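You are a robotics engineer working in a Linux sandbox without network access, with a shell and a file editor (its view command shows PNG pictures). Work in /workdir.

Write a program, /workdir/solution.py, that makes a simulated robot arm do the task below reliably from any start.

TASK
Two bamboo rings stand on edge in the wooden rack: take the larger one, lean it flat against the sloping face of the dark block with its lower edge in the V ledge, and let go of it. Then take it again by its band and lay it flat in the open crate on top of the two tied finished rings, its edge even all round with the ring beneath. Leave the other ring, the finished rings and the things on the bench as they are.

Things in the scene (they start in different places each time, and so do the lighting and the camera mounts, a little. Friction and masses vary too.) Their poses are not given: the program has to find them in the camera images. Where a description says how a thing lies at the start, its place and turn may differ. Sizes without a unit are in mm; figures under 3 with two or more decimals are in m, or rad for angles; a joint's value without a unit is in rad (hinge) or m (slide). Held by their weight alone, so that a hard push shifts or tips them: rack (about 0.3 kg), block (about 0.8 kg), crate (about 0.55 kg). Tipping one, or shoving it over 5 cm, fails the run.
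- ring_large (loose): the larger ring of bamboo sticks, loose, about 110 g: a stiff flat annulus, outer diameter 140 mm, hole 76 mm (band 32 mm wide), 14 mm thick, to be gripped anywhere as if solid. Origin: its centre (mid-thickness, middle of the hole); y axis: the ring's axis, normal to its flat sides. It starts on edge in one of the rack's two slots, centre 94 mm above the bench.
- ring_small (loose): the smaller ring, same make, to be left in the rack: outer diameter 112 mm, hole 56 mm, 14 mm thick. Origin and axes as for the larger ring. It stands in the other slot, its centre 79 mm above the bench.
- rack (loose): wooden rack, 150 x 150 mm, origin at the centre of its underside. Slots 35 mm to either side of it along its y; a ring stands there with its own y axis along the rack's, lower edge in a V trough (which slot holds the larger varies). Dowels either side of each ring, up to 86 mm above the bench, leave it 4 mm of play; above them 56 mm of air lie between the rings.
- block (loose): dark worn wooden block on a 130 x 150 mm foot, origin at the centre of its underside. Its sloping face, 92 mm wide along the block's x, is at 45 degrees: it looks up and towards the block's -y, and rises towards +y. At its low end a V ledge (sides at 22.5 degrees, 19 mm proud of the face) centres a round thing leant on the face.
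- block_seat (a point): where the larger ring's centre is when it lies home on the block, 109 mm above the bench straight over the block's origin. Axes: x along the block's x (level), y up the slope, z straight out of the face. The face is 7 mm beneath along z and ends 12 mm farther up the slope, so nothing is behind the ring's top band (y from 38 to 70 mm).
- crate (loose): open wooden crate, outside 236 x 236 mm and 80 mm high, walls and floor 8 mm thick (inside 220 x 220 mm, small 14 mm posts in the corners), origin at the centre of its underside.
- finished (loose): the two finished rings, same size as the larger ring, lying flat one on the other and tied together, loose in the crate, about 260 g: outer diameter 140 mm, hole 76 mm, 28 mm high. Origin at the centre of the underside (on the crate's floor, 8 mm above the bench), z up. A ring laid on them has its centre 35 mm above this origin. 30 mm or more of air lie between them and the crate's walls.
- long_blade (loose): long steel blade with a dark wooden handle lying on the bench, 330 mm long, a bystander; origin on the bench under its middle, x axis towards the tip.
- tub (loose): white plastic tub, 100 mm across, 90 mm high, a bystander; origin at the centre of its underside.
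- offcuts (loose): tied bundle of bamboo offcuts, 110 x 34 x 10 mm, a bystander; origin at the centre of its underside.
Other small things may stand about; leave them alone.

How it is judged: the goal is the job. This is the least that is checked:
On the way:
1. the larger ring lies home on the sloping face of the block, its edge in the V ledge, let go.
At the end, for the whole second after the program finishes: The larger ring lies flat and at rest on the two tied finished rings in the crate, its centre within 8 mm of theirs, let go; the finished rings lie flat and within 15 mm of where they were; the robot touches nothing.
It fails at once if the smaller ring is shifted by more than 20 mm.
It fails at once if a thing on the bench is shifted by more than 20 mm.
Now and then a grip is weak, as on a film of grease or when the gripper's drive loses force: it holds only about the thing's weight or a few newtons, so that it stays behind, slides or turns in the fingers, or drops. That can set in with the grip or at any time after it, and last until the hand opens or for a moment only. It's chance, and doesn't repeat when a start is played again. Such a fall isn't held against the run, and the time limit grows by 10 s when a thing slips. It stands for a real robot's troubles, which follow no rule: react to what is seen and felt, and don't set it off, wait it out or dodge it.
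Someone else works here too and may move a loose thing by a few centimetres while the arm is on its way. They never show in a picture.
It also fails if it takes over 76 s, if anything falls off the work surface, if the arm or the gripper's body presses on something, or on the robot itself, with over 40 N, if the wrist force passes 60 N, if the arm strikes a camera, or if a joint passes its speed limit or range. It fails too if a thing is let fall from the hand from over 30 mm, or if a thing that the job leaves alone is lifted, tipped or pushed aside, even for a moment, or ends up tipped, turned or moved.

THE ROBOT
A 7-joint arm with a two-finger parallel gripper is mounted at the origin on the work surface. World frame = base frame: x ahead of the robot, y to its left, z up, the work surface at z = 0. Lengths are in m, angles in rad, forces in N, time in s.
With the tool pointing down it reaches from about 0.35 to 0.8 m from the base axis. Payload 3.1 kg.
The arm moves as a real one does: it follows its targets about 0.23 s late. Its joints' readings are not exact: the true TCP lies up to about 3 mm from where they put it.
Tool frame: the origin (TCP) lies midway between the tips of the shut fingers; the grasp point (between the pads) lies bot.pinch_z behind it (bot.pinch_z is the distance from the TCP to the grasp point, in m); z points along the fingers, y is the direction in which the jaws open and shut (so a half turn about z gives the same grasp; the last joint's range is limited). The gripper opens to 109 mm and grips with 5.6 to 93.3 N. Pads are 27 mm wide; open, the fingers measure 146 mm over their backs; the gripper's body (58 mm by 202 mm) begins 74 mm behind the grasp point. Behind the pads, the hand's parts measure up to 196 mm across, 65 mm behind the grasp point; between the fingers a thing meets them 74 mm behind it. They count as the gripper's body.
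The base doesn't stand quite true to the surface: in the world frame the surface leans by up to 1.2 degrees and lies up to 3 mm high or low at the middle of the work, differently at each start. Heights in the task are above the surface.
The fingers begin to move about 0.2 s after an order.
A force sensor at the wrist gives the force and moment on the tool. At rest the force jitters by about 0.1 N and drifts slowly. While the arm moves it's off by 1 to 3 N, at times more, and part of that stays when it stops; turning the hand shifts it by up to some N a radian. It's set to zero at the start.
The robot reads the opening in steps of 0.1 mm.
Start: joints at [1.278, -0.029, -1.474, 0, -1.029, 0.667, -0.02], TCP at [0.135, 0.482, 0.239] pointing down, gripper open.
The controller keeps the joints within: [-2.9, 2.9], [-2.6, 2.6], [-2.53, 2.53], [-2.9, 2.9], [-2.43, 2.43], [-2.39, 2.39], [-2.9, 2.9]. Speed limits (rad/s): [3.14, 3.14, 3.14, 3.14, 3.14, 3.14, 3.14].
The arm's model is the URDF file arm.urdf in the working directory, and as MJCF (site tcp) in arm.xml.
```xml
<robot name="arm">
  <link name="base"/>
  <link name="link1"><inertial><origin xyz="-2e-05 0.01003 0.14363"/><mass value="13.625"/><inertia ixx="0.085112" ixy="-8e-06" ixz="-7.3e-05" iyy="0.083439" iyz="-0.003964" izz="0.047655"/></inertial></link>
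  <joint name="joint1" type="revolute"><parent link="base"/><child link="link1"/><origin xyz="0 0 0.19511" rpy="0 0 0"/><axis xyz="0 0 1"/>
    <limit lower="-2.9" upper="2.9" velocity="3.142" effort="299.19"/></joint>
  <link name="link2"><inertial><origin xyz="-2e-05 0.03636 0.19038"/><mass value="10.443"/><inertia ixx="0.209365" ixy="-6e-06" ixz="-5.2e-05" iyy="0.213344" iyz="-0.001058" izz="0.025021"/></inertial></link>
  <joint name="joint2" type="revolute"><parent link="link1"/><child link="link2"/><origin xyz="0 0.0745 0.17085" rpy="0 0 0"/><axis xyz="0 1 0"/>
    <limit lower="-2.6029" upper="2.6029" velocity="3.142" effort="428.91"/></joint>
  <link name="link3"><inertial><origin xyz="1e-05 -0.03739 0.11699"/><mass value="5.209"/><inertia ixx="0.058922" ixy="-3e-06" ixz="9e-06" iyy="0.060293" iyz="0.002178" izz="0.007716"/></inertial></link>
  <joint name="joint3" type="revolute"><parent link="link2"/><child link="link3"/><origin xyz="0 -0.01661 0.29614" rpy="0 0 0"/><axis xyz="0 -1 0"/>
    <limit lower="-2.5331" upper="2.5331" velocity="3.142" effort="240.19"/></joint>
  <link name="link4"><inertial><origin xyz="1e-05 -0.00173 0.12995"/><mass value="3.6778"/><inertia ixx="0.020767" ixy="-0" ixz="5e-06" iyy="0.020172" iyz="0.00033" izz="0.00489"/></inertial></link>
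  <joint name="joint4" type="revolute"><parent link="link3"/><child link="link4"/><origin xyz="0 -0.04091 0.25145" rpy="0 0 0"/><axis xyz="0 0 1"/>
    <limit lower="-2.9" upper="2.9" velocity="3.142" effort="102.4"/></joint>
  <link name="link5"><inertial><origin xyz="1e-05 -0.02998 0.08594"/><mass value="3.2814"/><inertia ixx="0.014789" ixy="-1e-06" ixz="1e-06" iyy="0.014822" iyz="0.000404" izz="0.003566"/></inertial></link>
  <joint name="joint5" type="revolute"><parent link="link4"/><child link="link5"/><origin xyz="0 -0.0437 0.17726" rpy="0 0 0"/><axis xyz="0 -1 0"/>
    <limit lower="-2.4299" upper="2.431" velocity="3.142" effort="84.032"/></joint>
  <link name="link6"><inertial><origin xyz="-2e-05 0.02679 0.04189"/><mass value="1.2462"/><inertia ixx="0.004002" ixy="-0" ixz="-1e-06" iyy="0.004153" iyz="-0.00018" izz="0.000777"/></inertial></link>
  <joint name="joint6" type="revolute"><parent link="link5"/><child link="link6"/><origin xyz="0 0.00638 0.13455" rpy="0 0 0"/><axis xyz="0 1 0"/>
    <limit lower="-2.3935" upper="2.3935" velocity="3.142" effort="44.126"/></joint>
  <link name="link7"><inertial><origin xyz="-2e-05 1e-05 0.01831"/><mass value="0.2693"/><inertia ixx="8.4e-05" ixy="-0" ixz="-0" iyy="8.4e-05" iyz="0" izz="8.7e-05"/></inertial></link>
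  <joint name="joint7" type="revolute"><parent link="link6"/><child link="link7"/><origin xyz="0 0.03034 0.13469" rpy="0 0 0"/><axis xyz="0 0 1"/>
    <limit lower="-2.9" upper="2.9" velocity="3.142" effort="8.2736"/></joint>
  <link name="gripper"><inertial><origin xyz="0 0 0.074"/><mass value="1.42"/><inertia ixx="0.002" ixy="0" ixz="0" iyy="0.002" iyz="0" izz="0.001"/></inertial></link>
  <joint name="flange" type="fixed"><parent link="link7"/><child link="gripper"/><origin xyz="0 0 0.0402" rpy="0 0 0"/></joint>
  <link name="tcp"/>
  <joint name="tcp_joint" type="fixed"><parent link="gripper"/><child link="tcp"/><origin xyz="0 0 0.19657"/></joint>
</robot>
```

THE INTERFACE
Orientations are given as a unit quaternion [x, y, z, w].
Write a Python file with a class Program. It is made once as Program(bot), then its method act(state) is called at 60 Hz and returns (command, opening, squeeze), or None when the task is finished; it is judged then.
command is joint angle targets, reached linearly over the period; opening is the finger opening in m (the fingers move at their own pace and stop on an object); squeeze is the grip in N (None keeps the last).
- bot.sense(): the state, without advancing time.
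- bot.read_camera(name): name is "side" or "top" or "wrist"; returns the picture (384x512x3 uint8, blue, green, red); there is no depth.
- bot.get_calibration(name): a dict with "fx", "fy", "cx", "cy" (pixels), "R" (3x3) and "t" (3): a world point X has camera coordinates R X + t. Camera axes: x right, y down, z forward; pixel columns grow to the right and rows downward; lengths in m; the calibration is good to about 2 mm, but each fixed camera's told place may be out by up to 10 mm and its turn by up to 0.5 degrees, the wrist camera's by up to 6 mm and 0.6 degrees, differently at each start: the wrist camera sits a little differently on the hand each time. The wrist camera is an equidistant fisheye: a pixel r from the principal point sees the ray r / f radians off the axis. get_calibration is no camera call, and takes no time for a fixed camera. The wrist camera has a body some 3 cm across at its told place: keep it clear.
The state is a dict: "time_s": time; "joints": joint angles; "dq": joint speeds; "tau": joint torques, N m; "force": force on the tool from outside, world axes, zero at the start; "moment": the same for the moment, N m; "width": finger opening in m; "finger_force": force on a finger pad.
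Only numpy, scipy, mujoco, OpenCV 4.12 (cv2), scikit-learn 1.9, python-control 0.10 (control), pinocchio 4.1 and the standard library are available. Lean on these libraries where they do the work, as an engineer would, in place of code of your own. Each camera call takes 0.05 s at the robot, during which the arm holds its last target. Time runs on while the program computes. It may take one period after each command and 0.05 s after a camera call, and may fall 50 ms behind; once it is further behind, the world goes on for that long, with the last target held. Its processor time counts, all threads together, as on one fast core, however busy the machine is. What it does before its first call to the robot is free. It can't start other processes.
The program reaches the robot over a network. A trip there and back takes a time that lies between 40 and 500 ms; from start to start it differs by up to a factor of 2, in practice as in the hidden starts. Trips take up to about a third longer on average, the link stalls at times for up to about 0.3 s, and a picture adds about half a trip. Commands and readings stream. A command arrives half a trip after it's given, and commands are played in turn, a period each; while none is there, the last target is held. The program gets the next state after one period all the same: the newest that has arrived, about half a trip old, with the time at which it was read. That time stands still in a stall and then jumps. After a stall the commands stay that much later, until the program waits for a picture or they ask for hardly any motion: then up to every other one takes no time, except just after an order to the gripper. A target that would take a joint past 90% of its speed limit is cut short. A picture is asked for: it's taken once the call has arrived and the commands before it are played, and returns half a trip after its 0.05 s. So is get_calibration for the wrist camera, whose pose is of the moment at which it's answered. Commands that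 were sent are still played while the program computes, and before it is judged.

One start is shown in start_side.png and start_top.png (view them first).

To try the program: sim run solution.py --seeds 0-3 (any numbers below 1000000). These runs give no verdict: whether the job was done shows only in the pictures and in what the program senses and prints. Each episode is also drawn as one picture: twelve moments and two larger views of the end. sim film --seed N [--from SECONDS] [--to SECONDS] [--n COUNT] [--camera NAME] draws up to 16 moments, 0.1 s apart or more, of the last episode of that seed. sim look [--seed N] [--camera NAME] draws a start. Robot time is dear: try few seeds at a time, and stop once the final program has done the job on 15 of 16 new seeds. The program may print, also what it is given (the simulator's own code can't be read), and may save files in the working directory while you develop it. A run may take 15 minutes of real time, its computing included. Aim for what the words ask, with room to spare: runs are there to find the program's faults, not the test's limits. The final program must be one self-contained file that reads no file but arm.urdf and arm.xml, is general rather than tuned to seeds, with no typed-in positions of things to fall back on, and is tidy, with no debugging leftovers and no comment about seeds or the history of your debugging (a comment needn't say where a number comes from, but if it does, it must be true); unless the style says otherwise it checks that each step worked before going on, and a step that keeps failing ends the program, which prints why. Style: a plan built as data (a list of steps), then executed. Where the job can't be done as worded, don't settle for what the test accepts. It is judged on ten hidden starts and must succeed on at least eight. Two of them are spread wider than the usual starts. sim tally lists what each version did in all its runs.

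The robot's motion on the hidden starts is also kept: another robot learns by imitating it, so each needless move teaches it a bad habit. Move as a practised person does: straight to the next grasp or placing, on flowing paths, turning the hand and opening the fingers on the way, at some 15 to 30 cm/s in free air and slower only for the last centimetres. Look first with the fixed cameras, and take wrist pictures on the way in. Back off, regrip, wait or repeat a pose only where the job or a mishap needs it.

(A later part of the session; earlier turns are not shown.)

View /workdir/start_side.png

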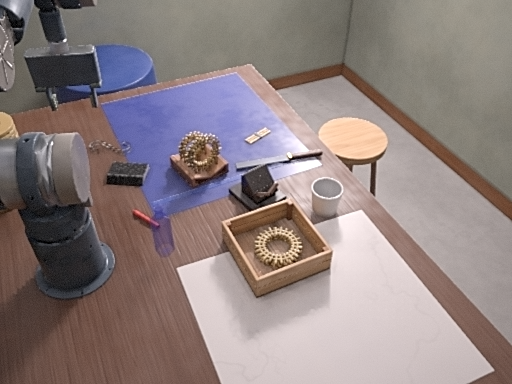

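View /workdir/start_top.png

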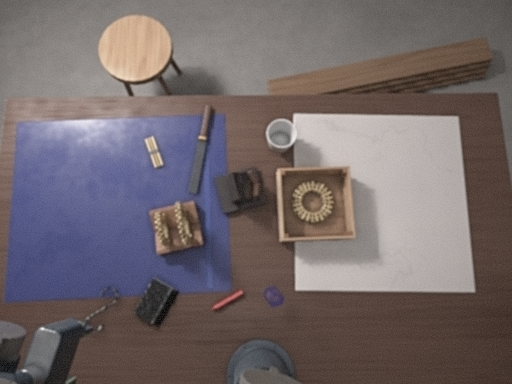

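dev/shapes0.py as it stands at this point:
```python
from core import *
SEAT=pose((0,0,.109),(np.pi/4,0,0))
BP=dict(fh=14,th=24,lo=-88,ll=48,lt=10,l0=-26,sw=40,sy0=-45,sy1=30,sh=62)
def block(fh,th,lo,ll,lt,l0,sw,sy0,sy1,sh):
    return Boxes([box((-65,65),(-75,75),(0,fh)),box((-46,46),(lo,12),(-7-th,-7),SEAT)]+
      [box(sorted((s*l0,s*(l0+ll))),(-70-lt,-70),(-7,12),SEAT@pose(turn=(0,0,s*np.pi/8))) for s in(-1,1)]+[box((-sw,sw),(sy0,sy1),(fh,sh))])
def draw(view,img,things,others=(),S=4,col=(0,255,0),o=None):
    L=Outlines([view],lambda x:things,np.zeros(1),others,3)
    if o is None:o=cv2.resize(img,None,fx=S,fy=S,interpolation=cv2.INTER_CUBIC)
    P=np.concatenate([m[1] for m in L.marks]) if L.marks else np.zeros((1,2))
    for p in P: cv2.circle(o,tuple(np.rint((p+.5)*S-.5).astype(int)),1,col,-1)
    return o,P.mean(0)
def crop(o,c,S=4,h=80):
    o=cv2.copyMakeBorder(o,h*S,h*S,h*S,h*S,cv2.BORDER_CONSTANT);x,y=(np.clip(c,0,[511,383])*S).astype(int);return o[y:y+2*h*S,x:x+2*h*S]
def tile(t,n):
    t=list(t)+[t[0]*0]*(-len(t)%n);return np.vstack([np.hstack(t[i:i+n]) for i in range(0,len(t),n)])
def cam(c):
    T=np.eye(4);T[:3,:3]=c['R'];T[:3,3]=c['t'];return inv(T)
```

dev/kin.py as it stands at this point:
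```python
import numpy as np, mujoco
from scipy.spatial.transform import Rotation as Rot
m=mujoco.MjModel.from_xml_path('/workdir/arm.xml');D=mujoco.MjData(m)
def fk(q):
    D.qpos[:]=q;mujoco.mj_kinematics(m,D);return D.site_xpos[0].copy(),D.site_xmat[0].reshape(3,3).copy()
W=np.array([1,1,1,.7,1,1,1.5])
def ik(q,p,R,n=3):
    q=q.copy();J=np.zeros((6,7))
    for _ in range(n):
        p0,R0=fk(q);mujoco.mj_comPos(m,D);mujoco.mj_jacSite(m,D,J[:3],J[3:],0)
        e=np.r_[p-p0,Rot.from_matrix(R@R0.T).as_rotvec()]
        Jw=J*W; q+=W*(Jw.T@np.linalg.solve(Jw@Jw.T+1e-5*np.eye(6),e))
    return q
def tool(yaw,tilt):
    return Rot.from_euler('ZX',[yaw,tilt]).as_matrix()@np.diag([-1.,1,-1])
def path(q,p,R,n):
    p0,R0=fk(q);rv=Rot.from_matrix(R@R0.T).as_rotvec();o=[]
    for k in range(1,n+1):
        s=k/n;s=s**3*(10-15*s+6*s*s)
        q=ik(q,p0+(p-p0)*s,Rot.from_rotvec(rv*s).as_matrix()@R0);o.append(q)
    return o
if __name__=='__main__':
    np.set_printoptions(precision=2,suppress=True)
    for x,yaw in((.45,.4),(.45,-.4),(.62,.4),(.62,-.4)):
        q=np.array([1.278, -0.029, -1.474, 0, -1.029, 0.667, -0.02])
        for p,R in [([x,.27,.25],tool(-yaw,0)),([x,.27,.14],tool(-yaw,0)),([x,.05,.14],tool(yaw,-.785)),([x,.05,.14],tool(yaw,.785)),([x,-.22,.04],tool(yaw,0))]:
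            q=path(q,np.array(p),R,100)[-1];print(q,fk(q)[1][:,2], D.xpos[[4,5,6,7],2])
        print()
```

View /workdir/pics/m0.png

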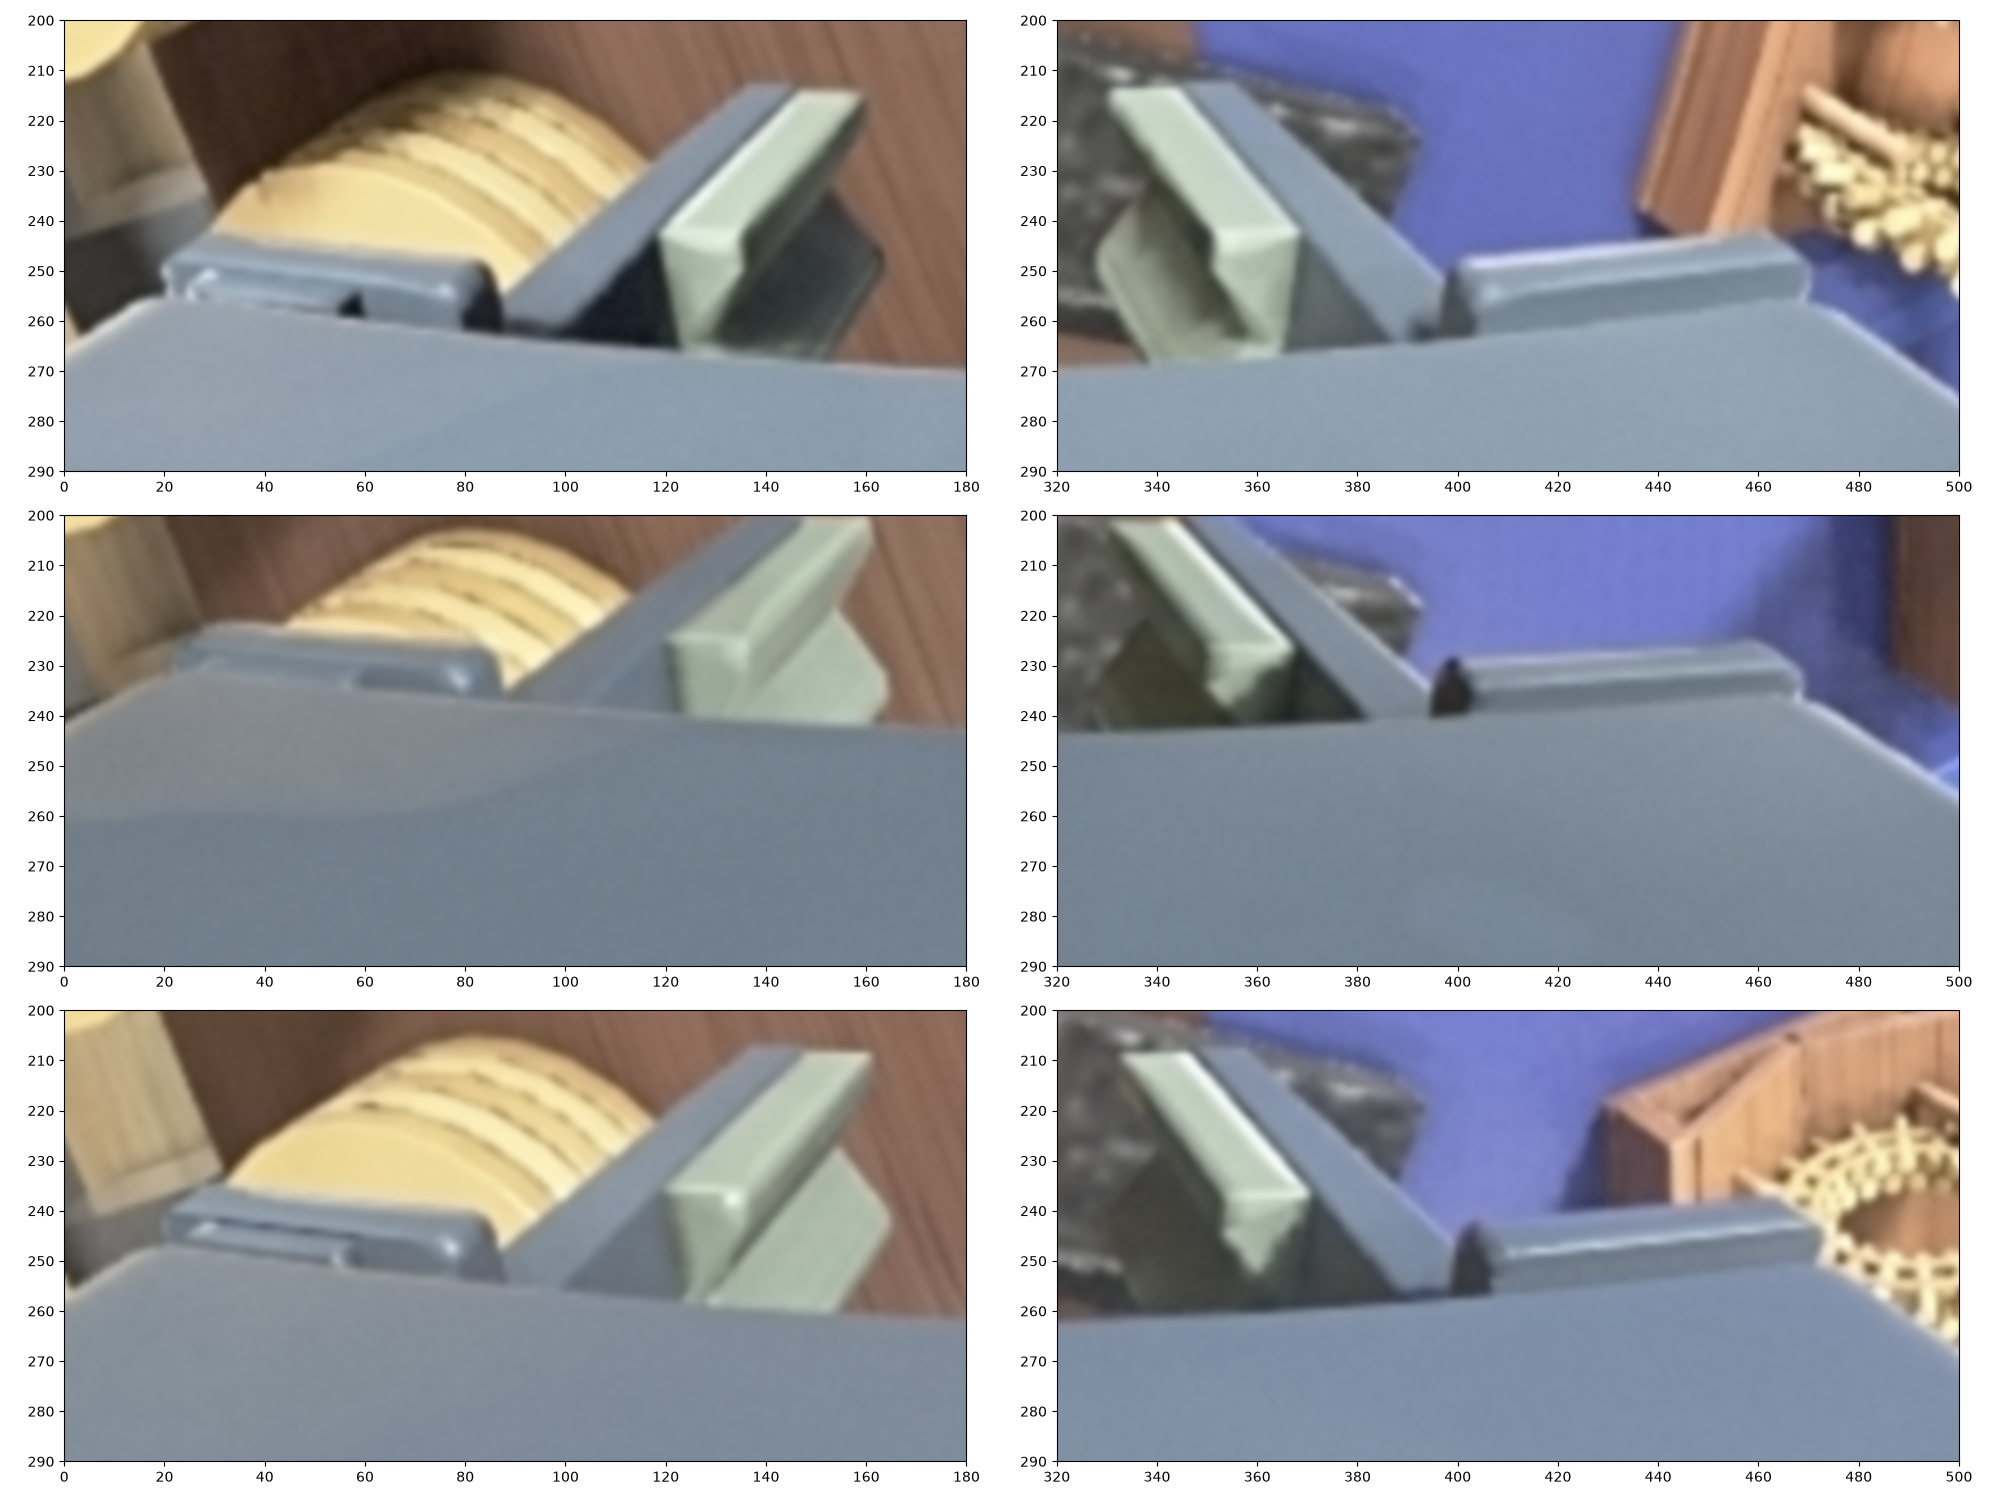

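```bash
cd /workdir; cat > dev/bundle.py <<'E'
import pickle
from shapes0 import *
from kin import fk
from scipy.optimize import least_squares
np.set_printoptions(precision=2,suppress=True,linewidth=200)
def FK(q):
    p,R=fk(q);T=np.eye(4);T[:3,:3]=R;T[:3,3]=p;return T
log,pics=pickle.load(open('data/survey0.pkl','rb'))
M0=inv(FK(pics[10][1]['joints']))@cam(pics[10][2])
HP=dict(xb=-13.5,zt=-.5,xp=-12.5,zp=-.5,yb=16,yb2=16,yp=8.5,xc=-19,zc=-77,xB=-29,zB=-86,yB=100,xf=12.5,zr=-46,yf=0)
def hand(w,xb,zt,xp,zp,yb,yb2,yp,xc,zc,xB,zB,yB,xf,zr,yf):
    o=w*500
    L=[((xb,o+10,zt),(xb,o+15,zt),5),((xp,o+1.5,zp),(xp,o+7,zp),5),((xb,o+yb,-4),(xb,o+yb2,-52),14),((xp,o+yp,-4),(xp,o+yp,-40),10),
       ((xc,o+21,zc),(xc,o+41,zc),12),((xB,2,zB),(xB,90,zB),24),((xB,yB,zB-3),(xB,yB,zB-11),6),((xf,o+yf,-3),(xf,o+yf,-18),6)]
    P=[];A=[]
    for s in(1,-1):
        for a,b,n in L:
            a=np.array(a)*(1,s,1)*MM;b=np.array(b)*(1,s,1)*MM
            P.append(np.linspace(a,b,n));A.append(np.tile(unit(b-a),(n,1)))
    return np.concatenate(P),np.concatenate(A)
def meas(v,P,A,width,reach=8):
    px=v.project(P);n=unit(v.project(P+1e-4*A)-px)[:,::-1]*(1,-1)
    e,pw=v.steps(False,px,n,reach);off=np.arange(-reach,reach+1);t=np.zeros(len(P))
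    for k in range(3):
        near=np.exp(-.5*((off-t[:,None])/width)**2);vo=e*pw*near+1e-12;t=vo@off/vo.sum(1)
    ok=((px>3)&(px<v.size-4)).all(1)
    return px+t[:,None]*n,n,np.sqrt((e*near).max(1))*ok
obs=[(s,pickle.load(open(f'data/s{s}.pkl','rb'))) for s in range(16)]
obs=[(s,d['wrist'],d['wrist_cal'],d['s0']['width']) for s,d in obs]+[(0,p[0],p[2],p[1]['width']) for p in pics[1:] if p[1]['width']>.025]
V=[View(o[1],o[2],M0.copy(),True) for o in obs]
def mount(e): return pose(e[:3]*MM)@M0@pose(turn=np.radians(e[3:]))
if __name__=='__main__':
    E=np.zeros((16,6));h=np.array(list(HP.values()),float);h0=h.copy()
    for s in range(16):
        P,A=hand(obs[s][3],*h);v=V[s];best=[]
        g=cv2.GaussianBlur(v.colour,(0,0),1);G=np.sqrt((cv2.Sobel(g,-1,1,0)**2+cv2.Sobel(g,-1,0,1)**2).sum(2));G=G/(G+.2)
        for e in grid((7,.7),(7,1),(6,2),None,None,None):
            v.camera=mount(e);best.append((v.sample(G,v.project(P)[None]).sum(),*e))
        E[s]=max(best)[1:]
    print(E[:,:3].T)
    for width in (4,3,2,1.5,1.2,1.2,1.2):
        C=[]
        for o,v in zip(obs,V):
            v.camera=mount(E[o[0]]);C.append(meas(v,*hand(o[3],*h),width))
        def res(z):
            h=z[:len(h0)];E=z[len(h0):].reshape(-1,6);r=[];H={}
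            for o,v,(q,n,w) in zip(obs,V,C):
                if o[3] not in H:H[o[3]]=hand(o[3],*h)[0]
                v.camera=mount(E[o[0]]);r.append(((v.project(H[o[3]])-q)*n).sum(1)*w/1.)
            return np.concatenate(r+[(E/[3,3,3,.3,.3,.3]).ravel(),(h-h0)/3])
        R=least_squares(res,np.r_[h,E.ravel()],loss='soft_l1',max_nfev=4);h=R.x[:len(h0)];E=R.x[len(h0):].reshape(-1,6)
        print(width,R.fun.std(),dict(zip(HP,h.round(1).tolist())))
    print(E.T,E.mean(0));pickle.dump((h,E),open('data/hand.pkl','wb'))
    t=[]
    for k in (0,1,5,16):
        v=V[k];v.camera=mount(E[obs[k][0]]);o=cv2.resize(obs[k][1],None,fx=4,fy=4,interpolation=cv2.INTER_CUBIC)
        for p in v.project(hand(obs[k][3],*h)[0]):cv2.circle(o,tuple(np.rint((p+.5)*4-.5).astype(int)),2,(0,0,255),-1)
        t.append(o[760:1140])
    cv2.imwrite('pics/m0.png',np.vstack(t))
E
time python dev/bundle.py
```

View /workdir/pics/m0.png

```text
[[-2.8 -2.8 -4.2  0.7  2.1  4.9 -0.7  0.  -0.7  0.7 -2.8 -4.2  2.1  0.  -6.3  0.7]
 [ 2.  -3.   1.   0.   1.   2.   1.  -1.  -2.   3.  -3.   2.   0.   4.  -3.  -5. ]
 [ 4.   4.   0.   6.  -2.   0.   6.   4.   2.   2.   0.  -2.   6.   6.  -6.   6. ]]
4 2.0710009032963606 {'xb': -13.4, 'zt': -0.9, 'xp': -12.5, 'zp': -0.5, 'yb': 16.0, 'yb2': 17.3, 'yp': 8.7, 'xc': -21.4, 'zc': -75.8, 'xB': -28.3, 'zB': -85.9, 'yB': 99.7, 'xf': 12.7, 'zr': -46.0, 'yf': -0.5}
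3 2.0846776549248394 {'xb': -13.4, 'zt': -0.9, 'xp': -12.5, 'zp': -0.5, 'yb': 16.0, 'yb2': 17.3, 'yp': 8.7, 'xc': -21.4, 'zc': -75.8, 'xB': -28.3, 'zB': -85.9, 'yB': 99.7, 'xf': 12.7, 'zr': -46.0, 'yf': -0.5}
2 1.3721142850507049 {'xb': -13.2, 'zt': -0.9, 'xp': -12.2, 'zp': -0.5, 'yb': 16.0, 'yb2': 17.3, 'yp': 8.6, 'xc': -22.4, 'zc': -75.3, 'xB': -28.2, 'zB': -86.0, 'yB': 99.7, 'xf': 12.7, 'zr': -46.0, 'yf': -0.6}
1.5 0.9542008911314372 {'xb': -13.4, 'zt': -1.3, 'xp': -11.3, 'zp': 2.7, 'yb': 15.8, 'yb2': 17.0, 'yp': 9.4, 'xc': -24.7, 'zc': -79.4, 'xB': -27.4, 'zB': -84.7, 'yB': 101.2, 'xf': 12.6, 'zr': -46.0, 'yf': -0.6}
1.2 0.7632780727971255 {'xb': -13.0, 'zt': -3.0, 'xp': -10.7, 'zp': 1.6, 'yb': 15.7, 'yb2': 17.0, 'yp': 9.7, 'xc': -27.8, 'zc': -88.1, 'xB': -28.6, 'zB': -89.6, 'yB': 98.2, 'xf': 12.9, 'zr': -46.0, 'yf': -0.5}
1.2 0.8451573237199813 {'xb': -13.0, 'zt': -3.0, 'xp': -10.6, 'zp': 1.7, 'yb': 15.7, 'yb2': 17.0, 'yp': 9.7, 'xc': -28.6, 'zc': -89.8, 'xB': -28.8, 'zB': -90.1, 'yB': 97.7, 'xf': 12.9, 'zr': -46.0, 'yf': -0.5}
1.2 0.868895186369563 {'xb': -12.9, 'zt': -3.0, 'xp': -10.6, 'zp': 1.8, 'yb': 15.7, 'yb2': 17.0, 'yp': 9.7, 'xc': -28.9, 'zc': -90.4, 'xB': -29.2, 'zB': -91.0, 'yB': 96.9, 'xf': 13.0, 'zr': -46.0, 'yf': -0.5}
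[[-1.3  -1.91 -3.5   1.69  1.82  3.34  1.4   1.24 -0.11  0.95 -2.07 -3.18  3.29  0.63 -6.27  0.78]
 [ 4.03 -3.37  0.85  0.94  0.15  1.84  0.95 -1.49 -1.52  2.5  -3.44  2.17  0.89  3.3  -3.73 -4.85]
 [ 1.72  0.81 -1.58  2.66 -4.34 -1.87  4.34  1.35  0.98  3.02 -2.7  -2.61  3.37  3.93 -7.79  2.35]
 [ 0.42 -0.03 -0.1   0.07 -0.23 -0.7   0.28  0.12  0.07 -0.23 -0.05  0.14  0.18 -0.21 -0.23 -0.2 ]
 [ 0.85  0.   -0.06  0.41  0.06 -0.05  0.04  0.13  0.09  0.02  0.28  0.02  0.45 -0.08  0.05  0.11]
 [ 0.28  0.04 -0.26  0.37  0.28 -0.21  0.37  0.47 -0.28  0.28  0.44 -0.12  0.32 -0.01  0.14  0.09]] [-0.2  -0.05  0.23 -0.04  0.14  0.14]

real	0m8.006s
user	0m14.157s
sys	0m0.248s
```

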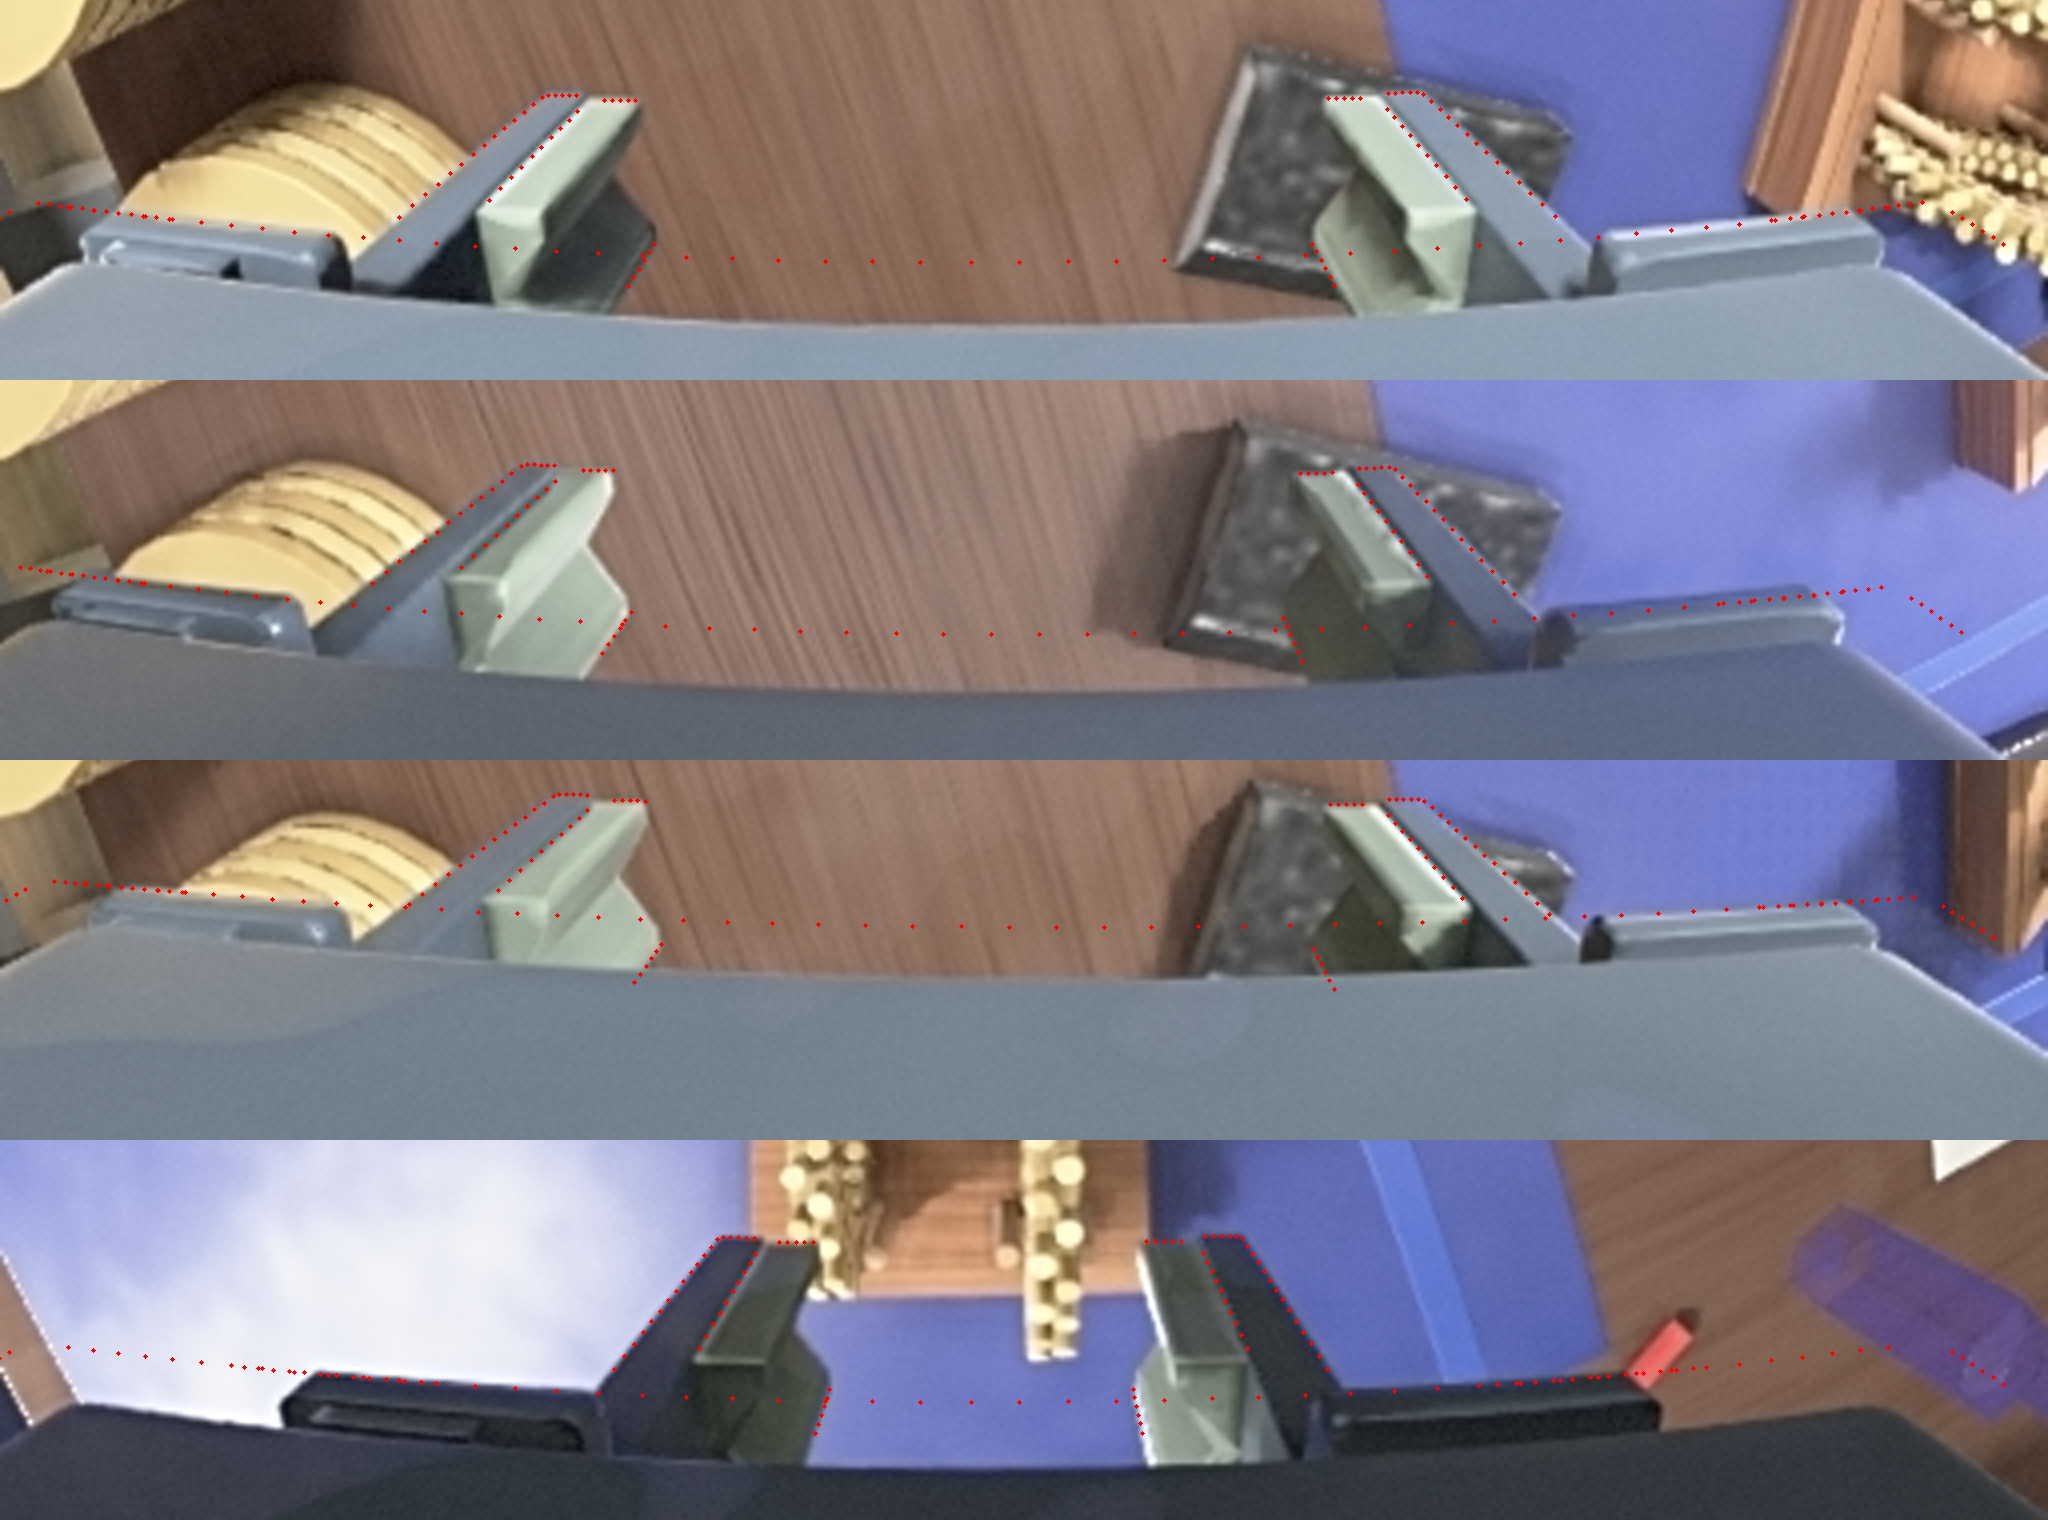

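```bash
cd /workdir; sed -i 's/xc=-19,zc=-77,xB=-29,zB=-86,yB=100/xc=-24,zc=-78,xB=-29,zB=-99,yB=82/; s/(xc,o+21,zc),(xc,o+41,zc)/(xc,o+14,zc),(xc,o+36,zc)/; s/(xB,90,zB),24/(xB,76,zB),24/; s/max_nfev=4/max_nfev=12/;s/(xf,o+yf,-18),6/(xf,o+yf,-10),4/' dev/bundle.py; OMP_NUM_THREADS=1 python dev/bundle.py
```

View /workdir/pics/m0.png

```text
[[-2.8 -2.8 -3.5  1.4  2.1  4.9  0.7  0.7 -0.7  0.7 -2.8 -4.2  2.1  0.  -2.1  1.4]
 [ 2.  -3.   1.   0.   1.   2.   2.  -1.  -2.   3.  -3.   2.   0.   4.   2.  -5. ]
 [ 2.   0.   0.   4.  -4.   0.   6.   2.   2.   4.  -2.  -2.   4.   4.   2.   4. ]]
4 1.5639487933974954 {'xb': -12.7, 'zt': -3.2, 'xp': -11.9, 'zp': -2.8, 'yb': 16.3, 'yb2': 17.6, 'yp': 9.1, 'xc': -24.6, 'zc': -81.7, 'xB': -25.2, 'zB': -93.7, 'yB': 89.6, 'xf': 12.8, 'zr': -46.0, 'yf': -0.5}
3 1.3204961719699035 {'xb': -12.7, 'zt': -3.3, 'xp': -11.4, 'zp': -1.3, 'yb': 16.2, 'yb2': 17.6, 'yp': 9.3, 'xc': -25.5, 'zc': -83.6, 'xB': -26.0, 'zB': -95.6, 'yB': 87.9, 'xf': 12.7, 'zr': -46.0, 'yf': -0.5}
2 0.7842232589253386 {'xb': -13.0, 'zt': -3.2, 'xp': -11.1, 'zp': 0.3, 'yb': 16.1, 'yb2': 17.5, 'yp': 9.7, 'xc': -24.3, 'zc': -80.8, 'xB': -25.8, 'zB': -95.1, 'yB': 88.7, 'xf': 12.3, 'zr': -46.0, 'yf': -0.5}
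1.5 0.5711395403731846 {'xb': -13.1, 'zt': -3.2, 'xp': -11.0, 'zp': 0.9, 'yb': 16.1, 'yb2': 17.5, 'yp': 9.9, 'xc': -23.9, 'zc': -80.0, 'xB': -25.6, 'zB': -94.9, 'yB': 89.1, 'xf': 12.3, 'zr': -46.0, 'yf': -0.4}
1.2 0.48631876983506445 {'xb': -13.1, 'zt': -3.2, 'xp': -10.9, 'zp': 1.2, 'yb': 16.0, 'yb2': 17.5, 'yp': 10.0, 'xc': -23.8, 'zc': -79.6, 'xB': -25.6, 'zB': -94.9, 'yB': 89.1, 'xf': 12.3, 'zr': -46.0, 'yf': -0.4}
1.2 0.48402699056105 {'xb': -13.2, 'zt': -3.2, 'xp': -10.9, 'zp': 1.3, 'yb': 16.0, 'yb2': 17.5, 'yp': 10.0, 'xc': -23.7, 'zc': -79.5, 'xB': -25.6, 'zB': -94.9, 'yB': 89.1, 'xf': 12.3, 'zr': -46.0, 'yf': -0.4}
1.2 0.48365905773164575 {'xb': -13.2, 'zt': -3.3, 'xp': -10.9, 'zp': 1.3, 'yb': 16.0, 'yb2': 17.5, 'yp': 10.0, 'xc': -23.7, 'zc': -79.5, 'xB': -25.6, 'zB': -94.9, 'yB': 89.1, 'xf': 12.3, 'zr': -46.0, 'yf': -0.4}
[[-2.92 -1.71 -3.96  1.01  2.    4.49  0.86  0.79 -0.87 -0.67 -2.77 -4.04  2.44 -0.48 -2.5   1.79]
 [ 3.39 -3.2   1.11  0.61  0.23  1.77  0.86 -1.76 -1.82  1.76 -3.82  1.68  0.89  2.85  1.6  -4.06]
 [ 0.23 -0.33 -1.73  1.44 -5.82 -3.58  3.45  0.    0.14  1.16 -3.66 -3.17  2.73  2.27  0.22  1.89]
 [ 0.12  0.22 -0.12  0.03  0.   -0.12  0.26  0.16 -0.02 -0.57 -0.11  0.    0.07 -0.37 -0.18  0.32]
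 [ 0.63  0.11  0.02  0.25  0.11 -0.04  0.02  0.02  0.02 -0.22  0.16 -0.11  0.32 -0.2   0.11  0.32]
 [ 0.28  0.13 -0.19  0.25  0.37 -0.15  0.39  0.4  -0.27  0.16  0.43 -0.07  0.06 -0.05  0.22  0.05]] [-0.41  0.13 -0.3  -0.02  0.09  0.13]
```

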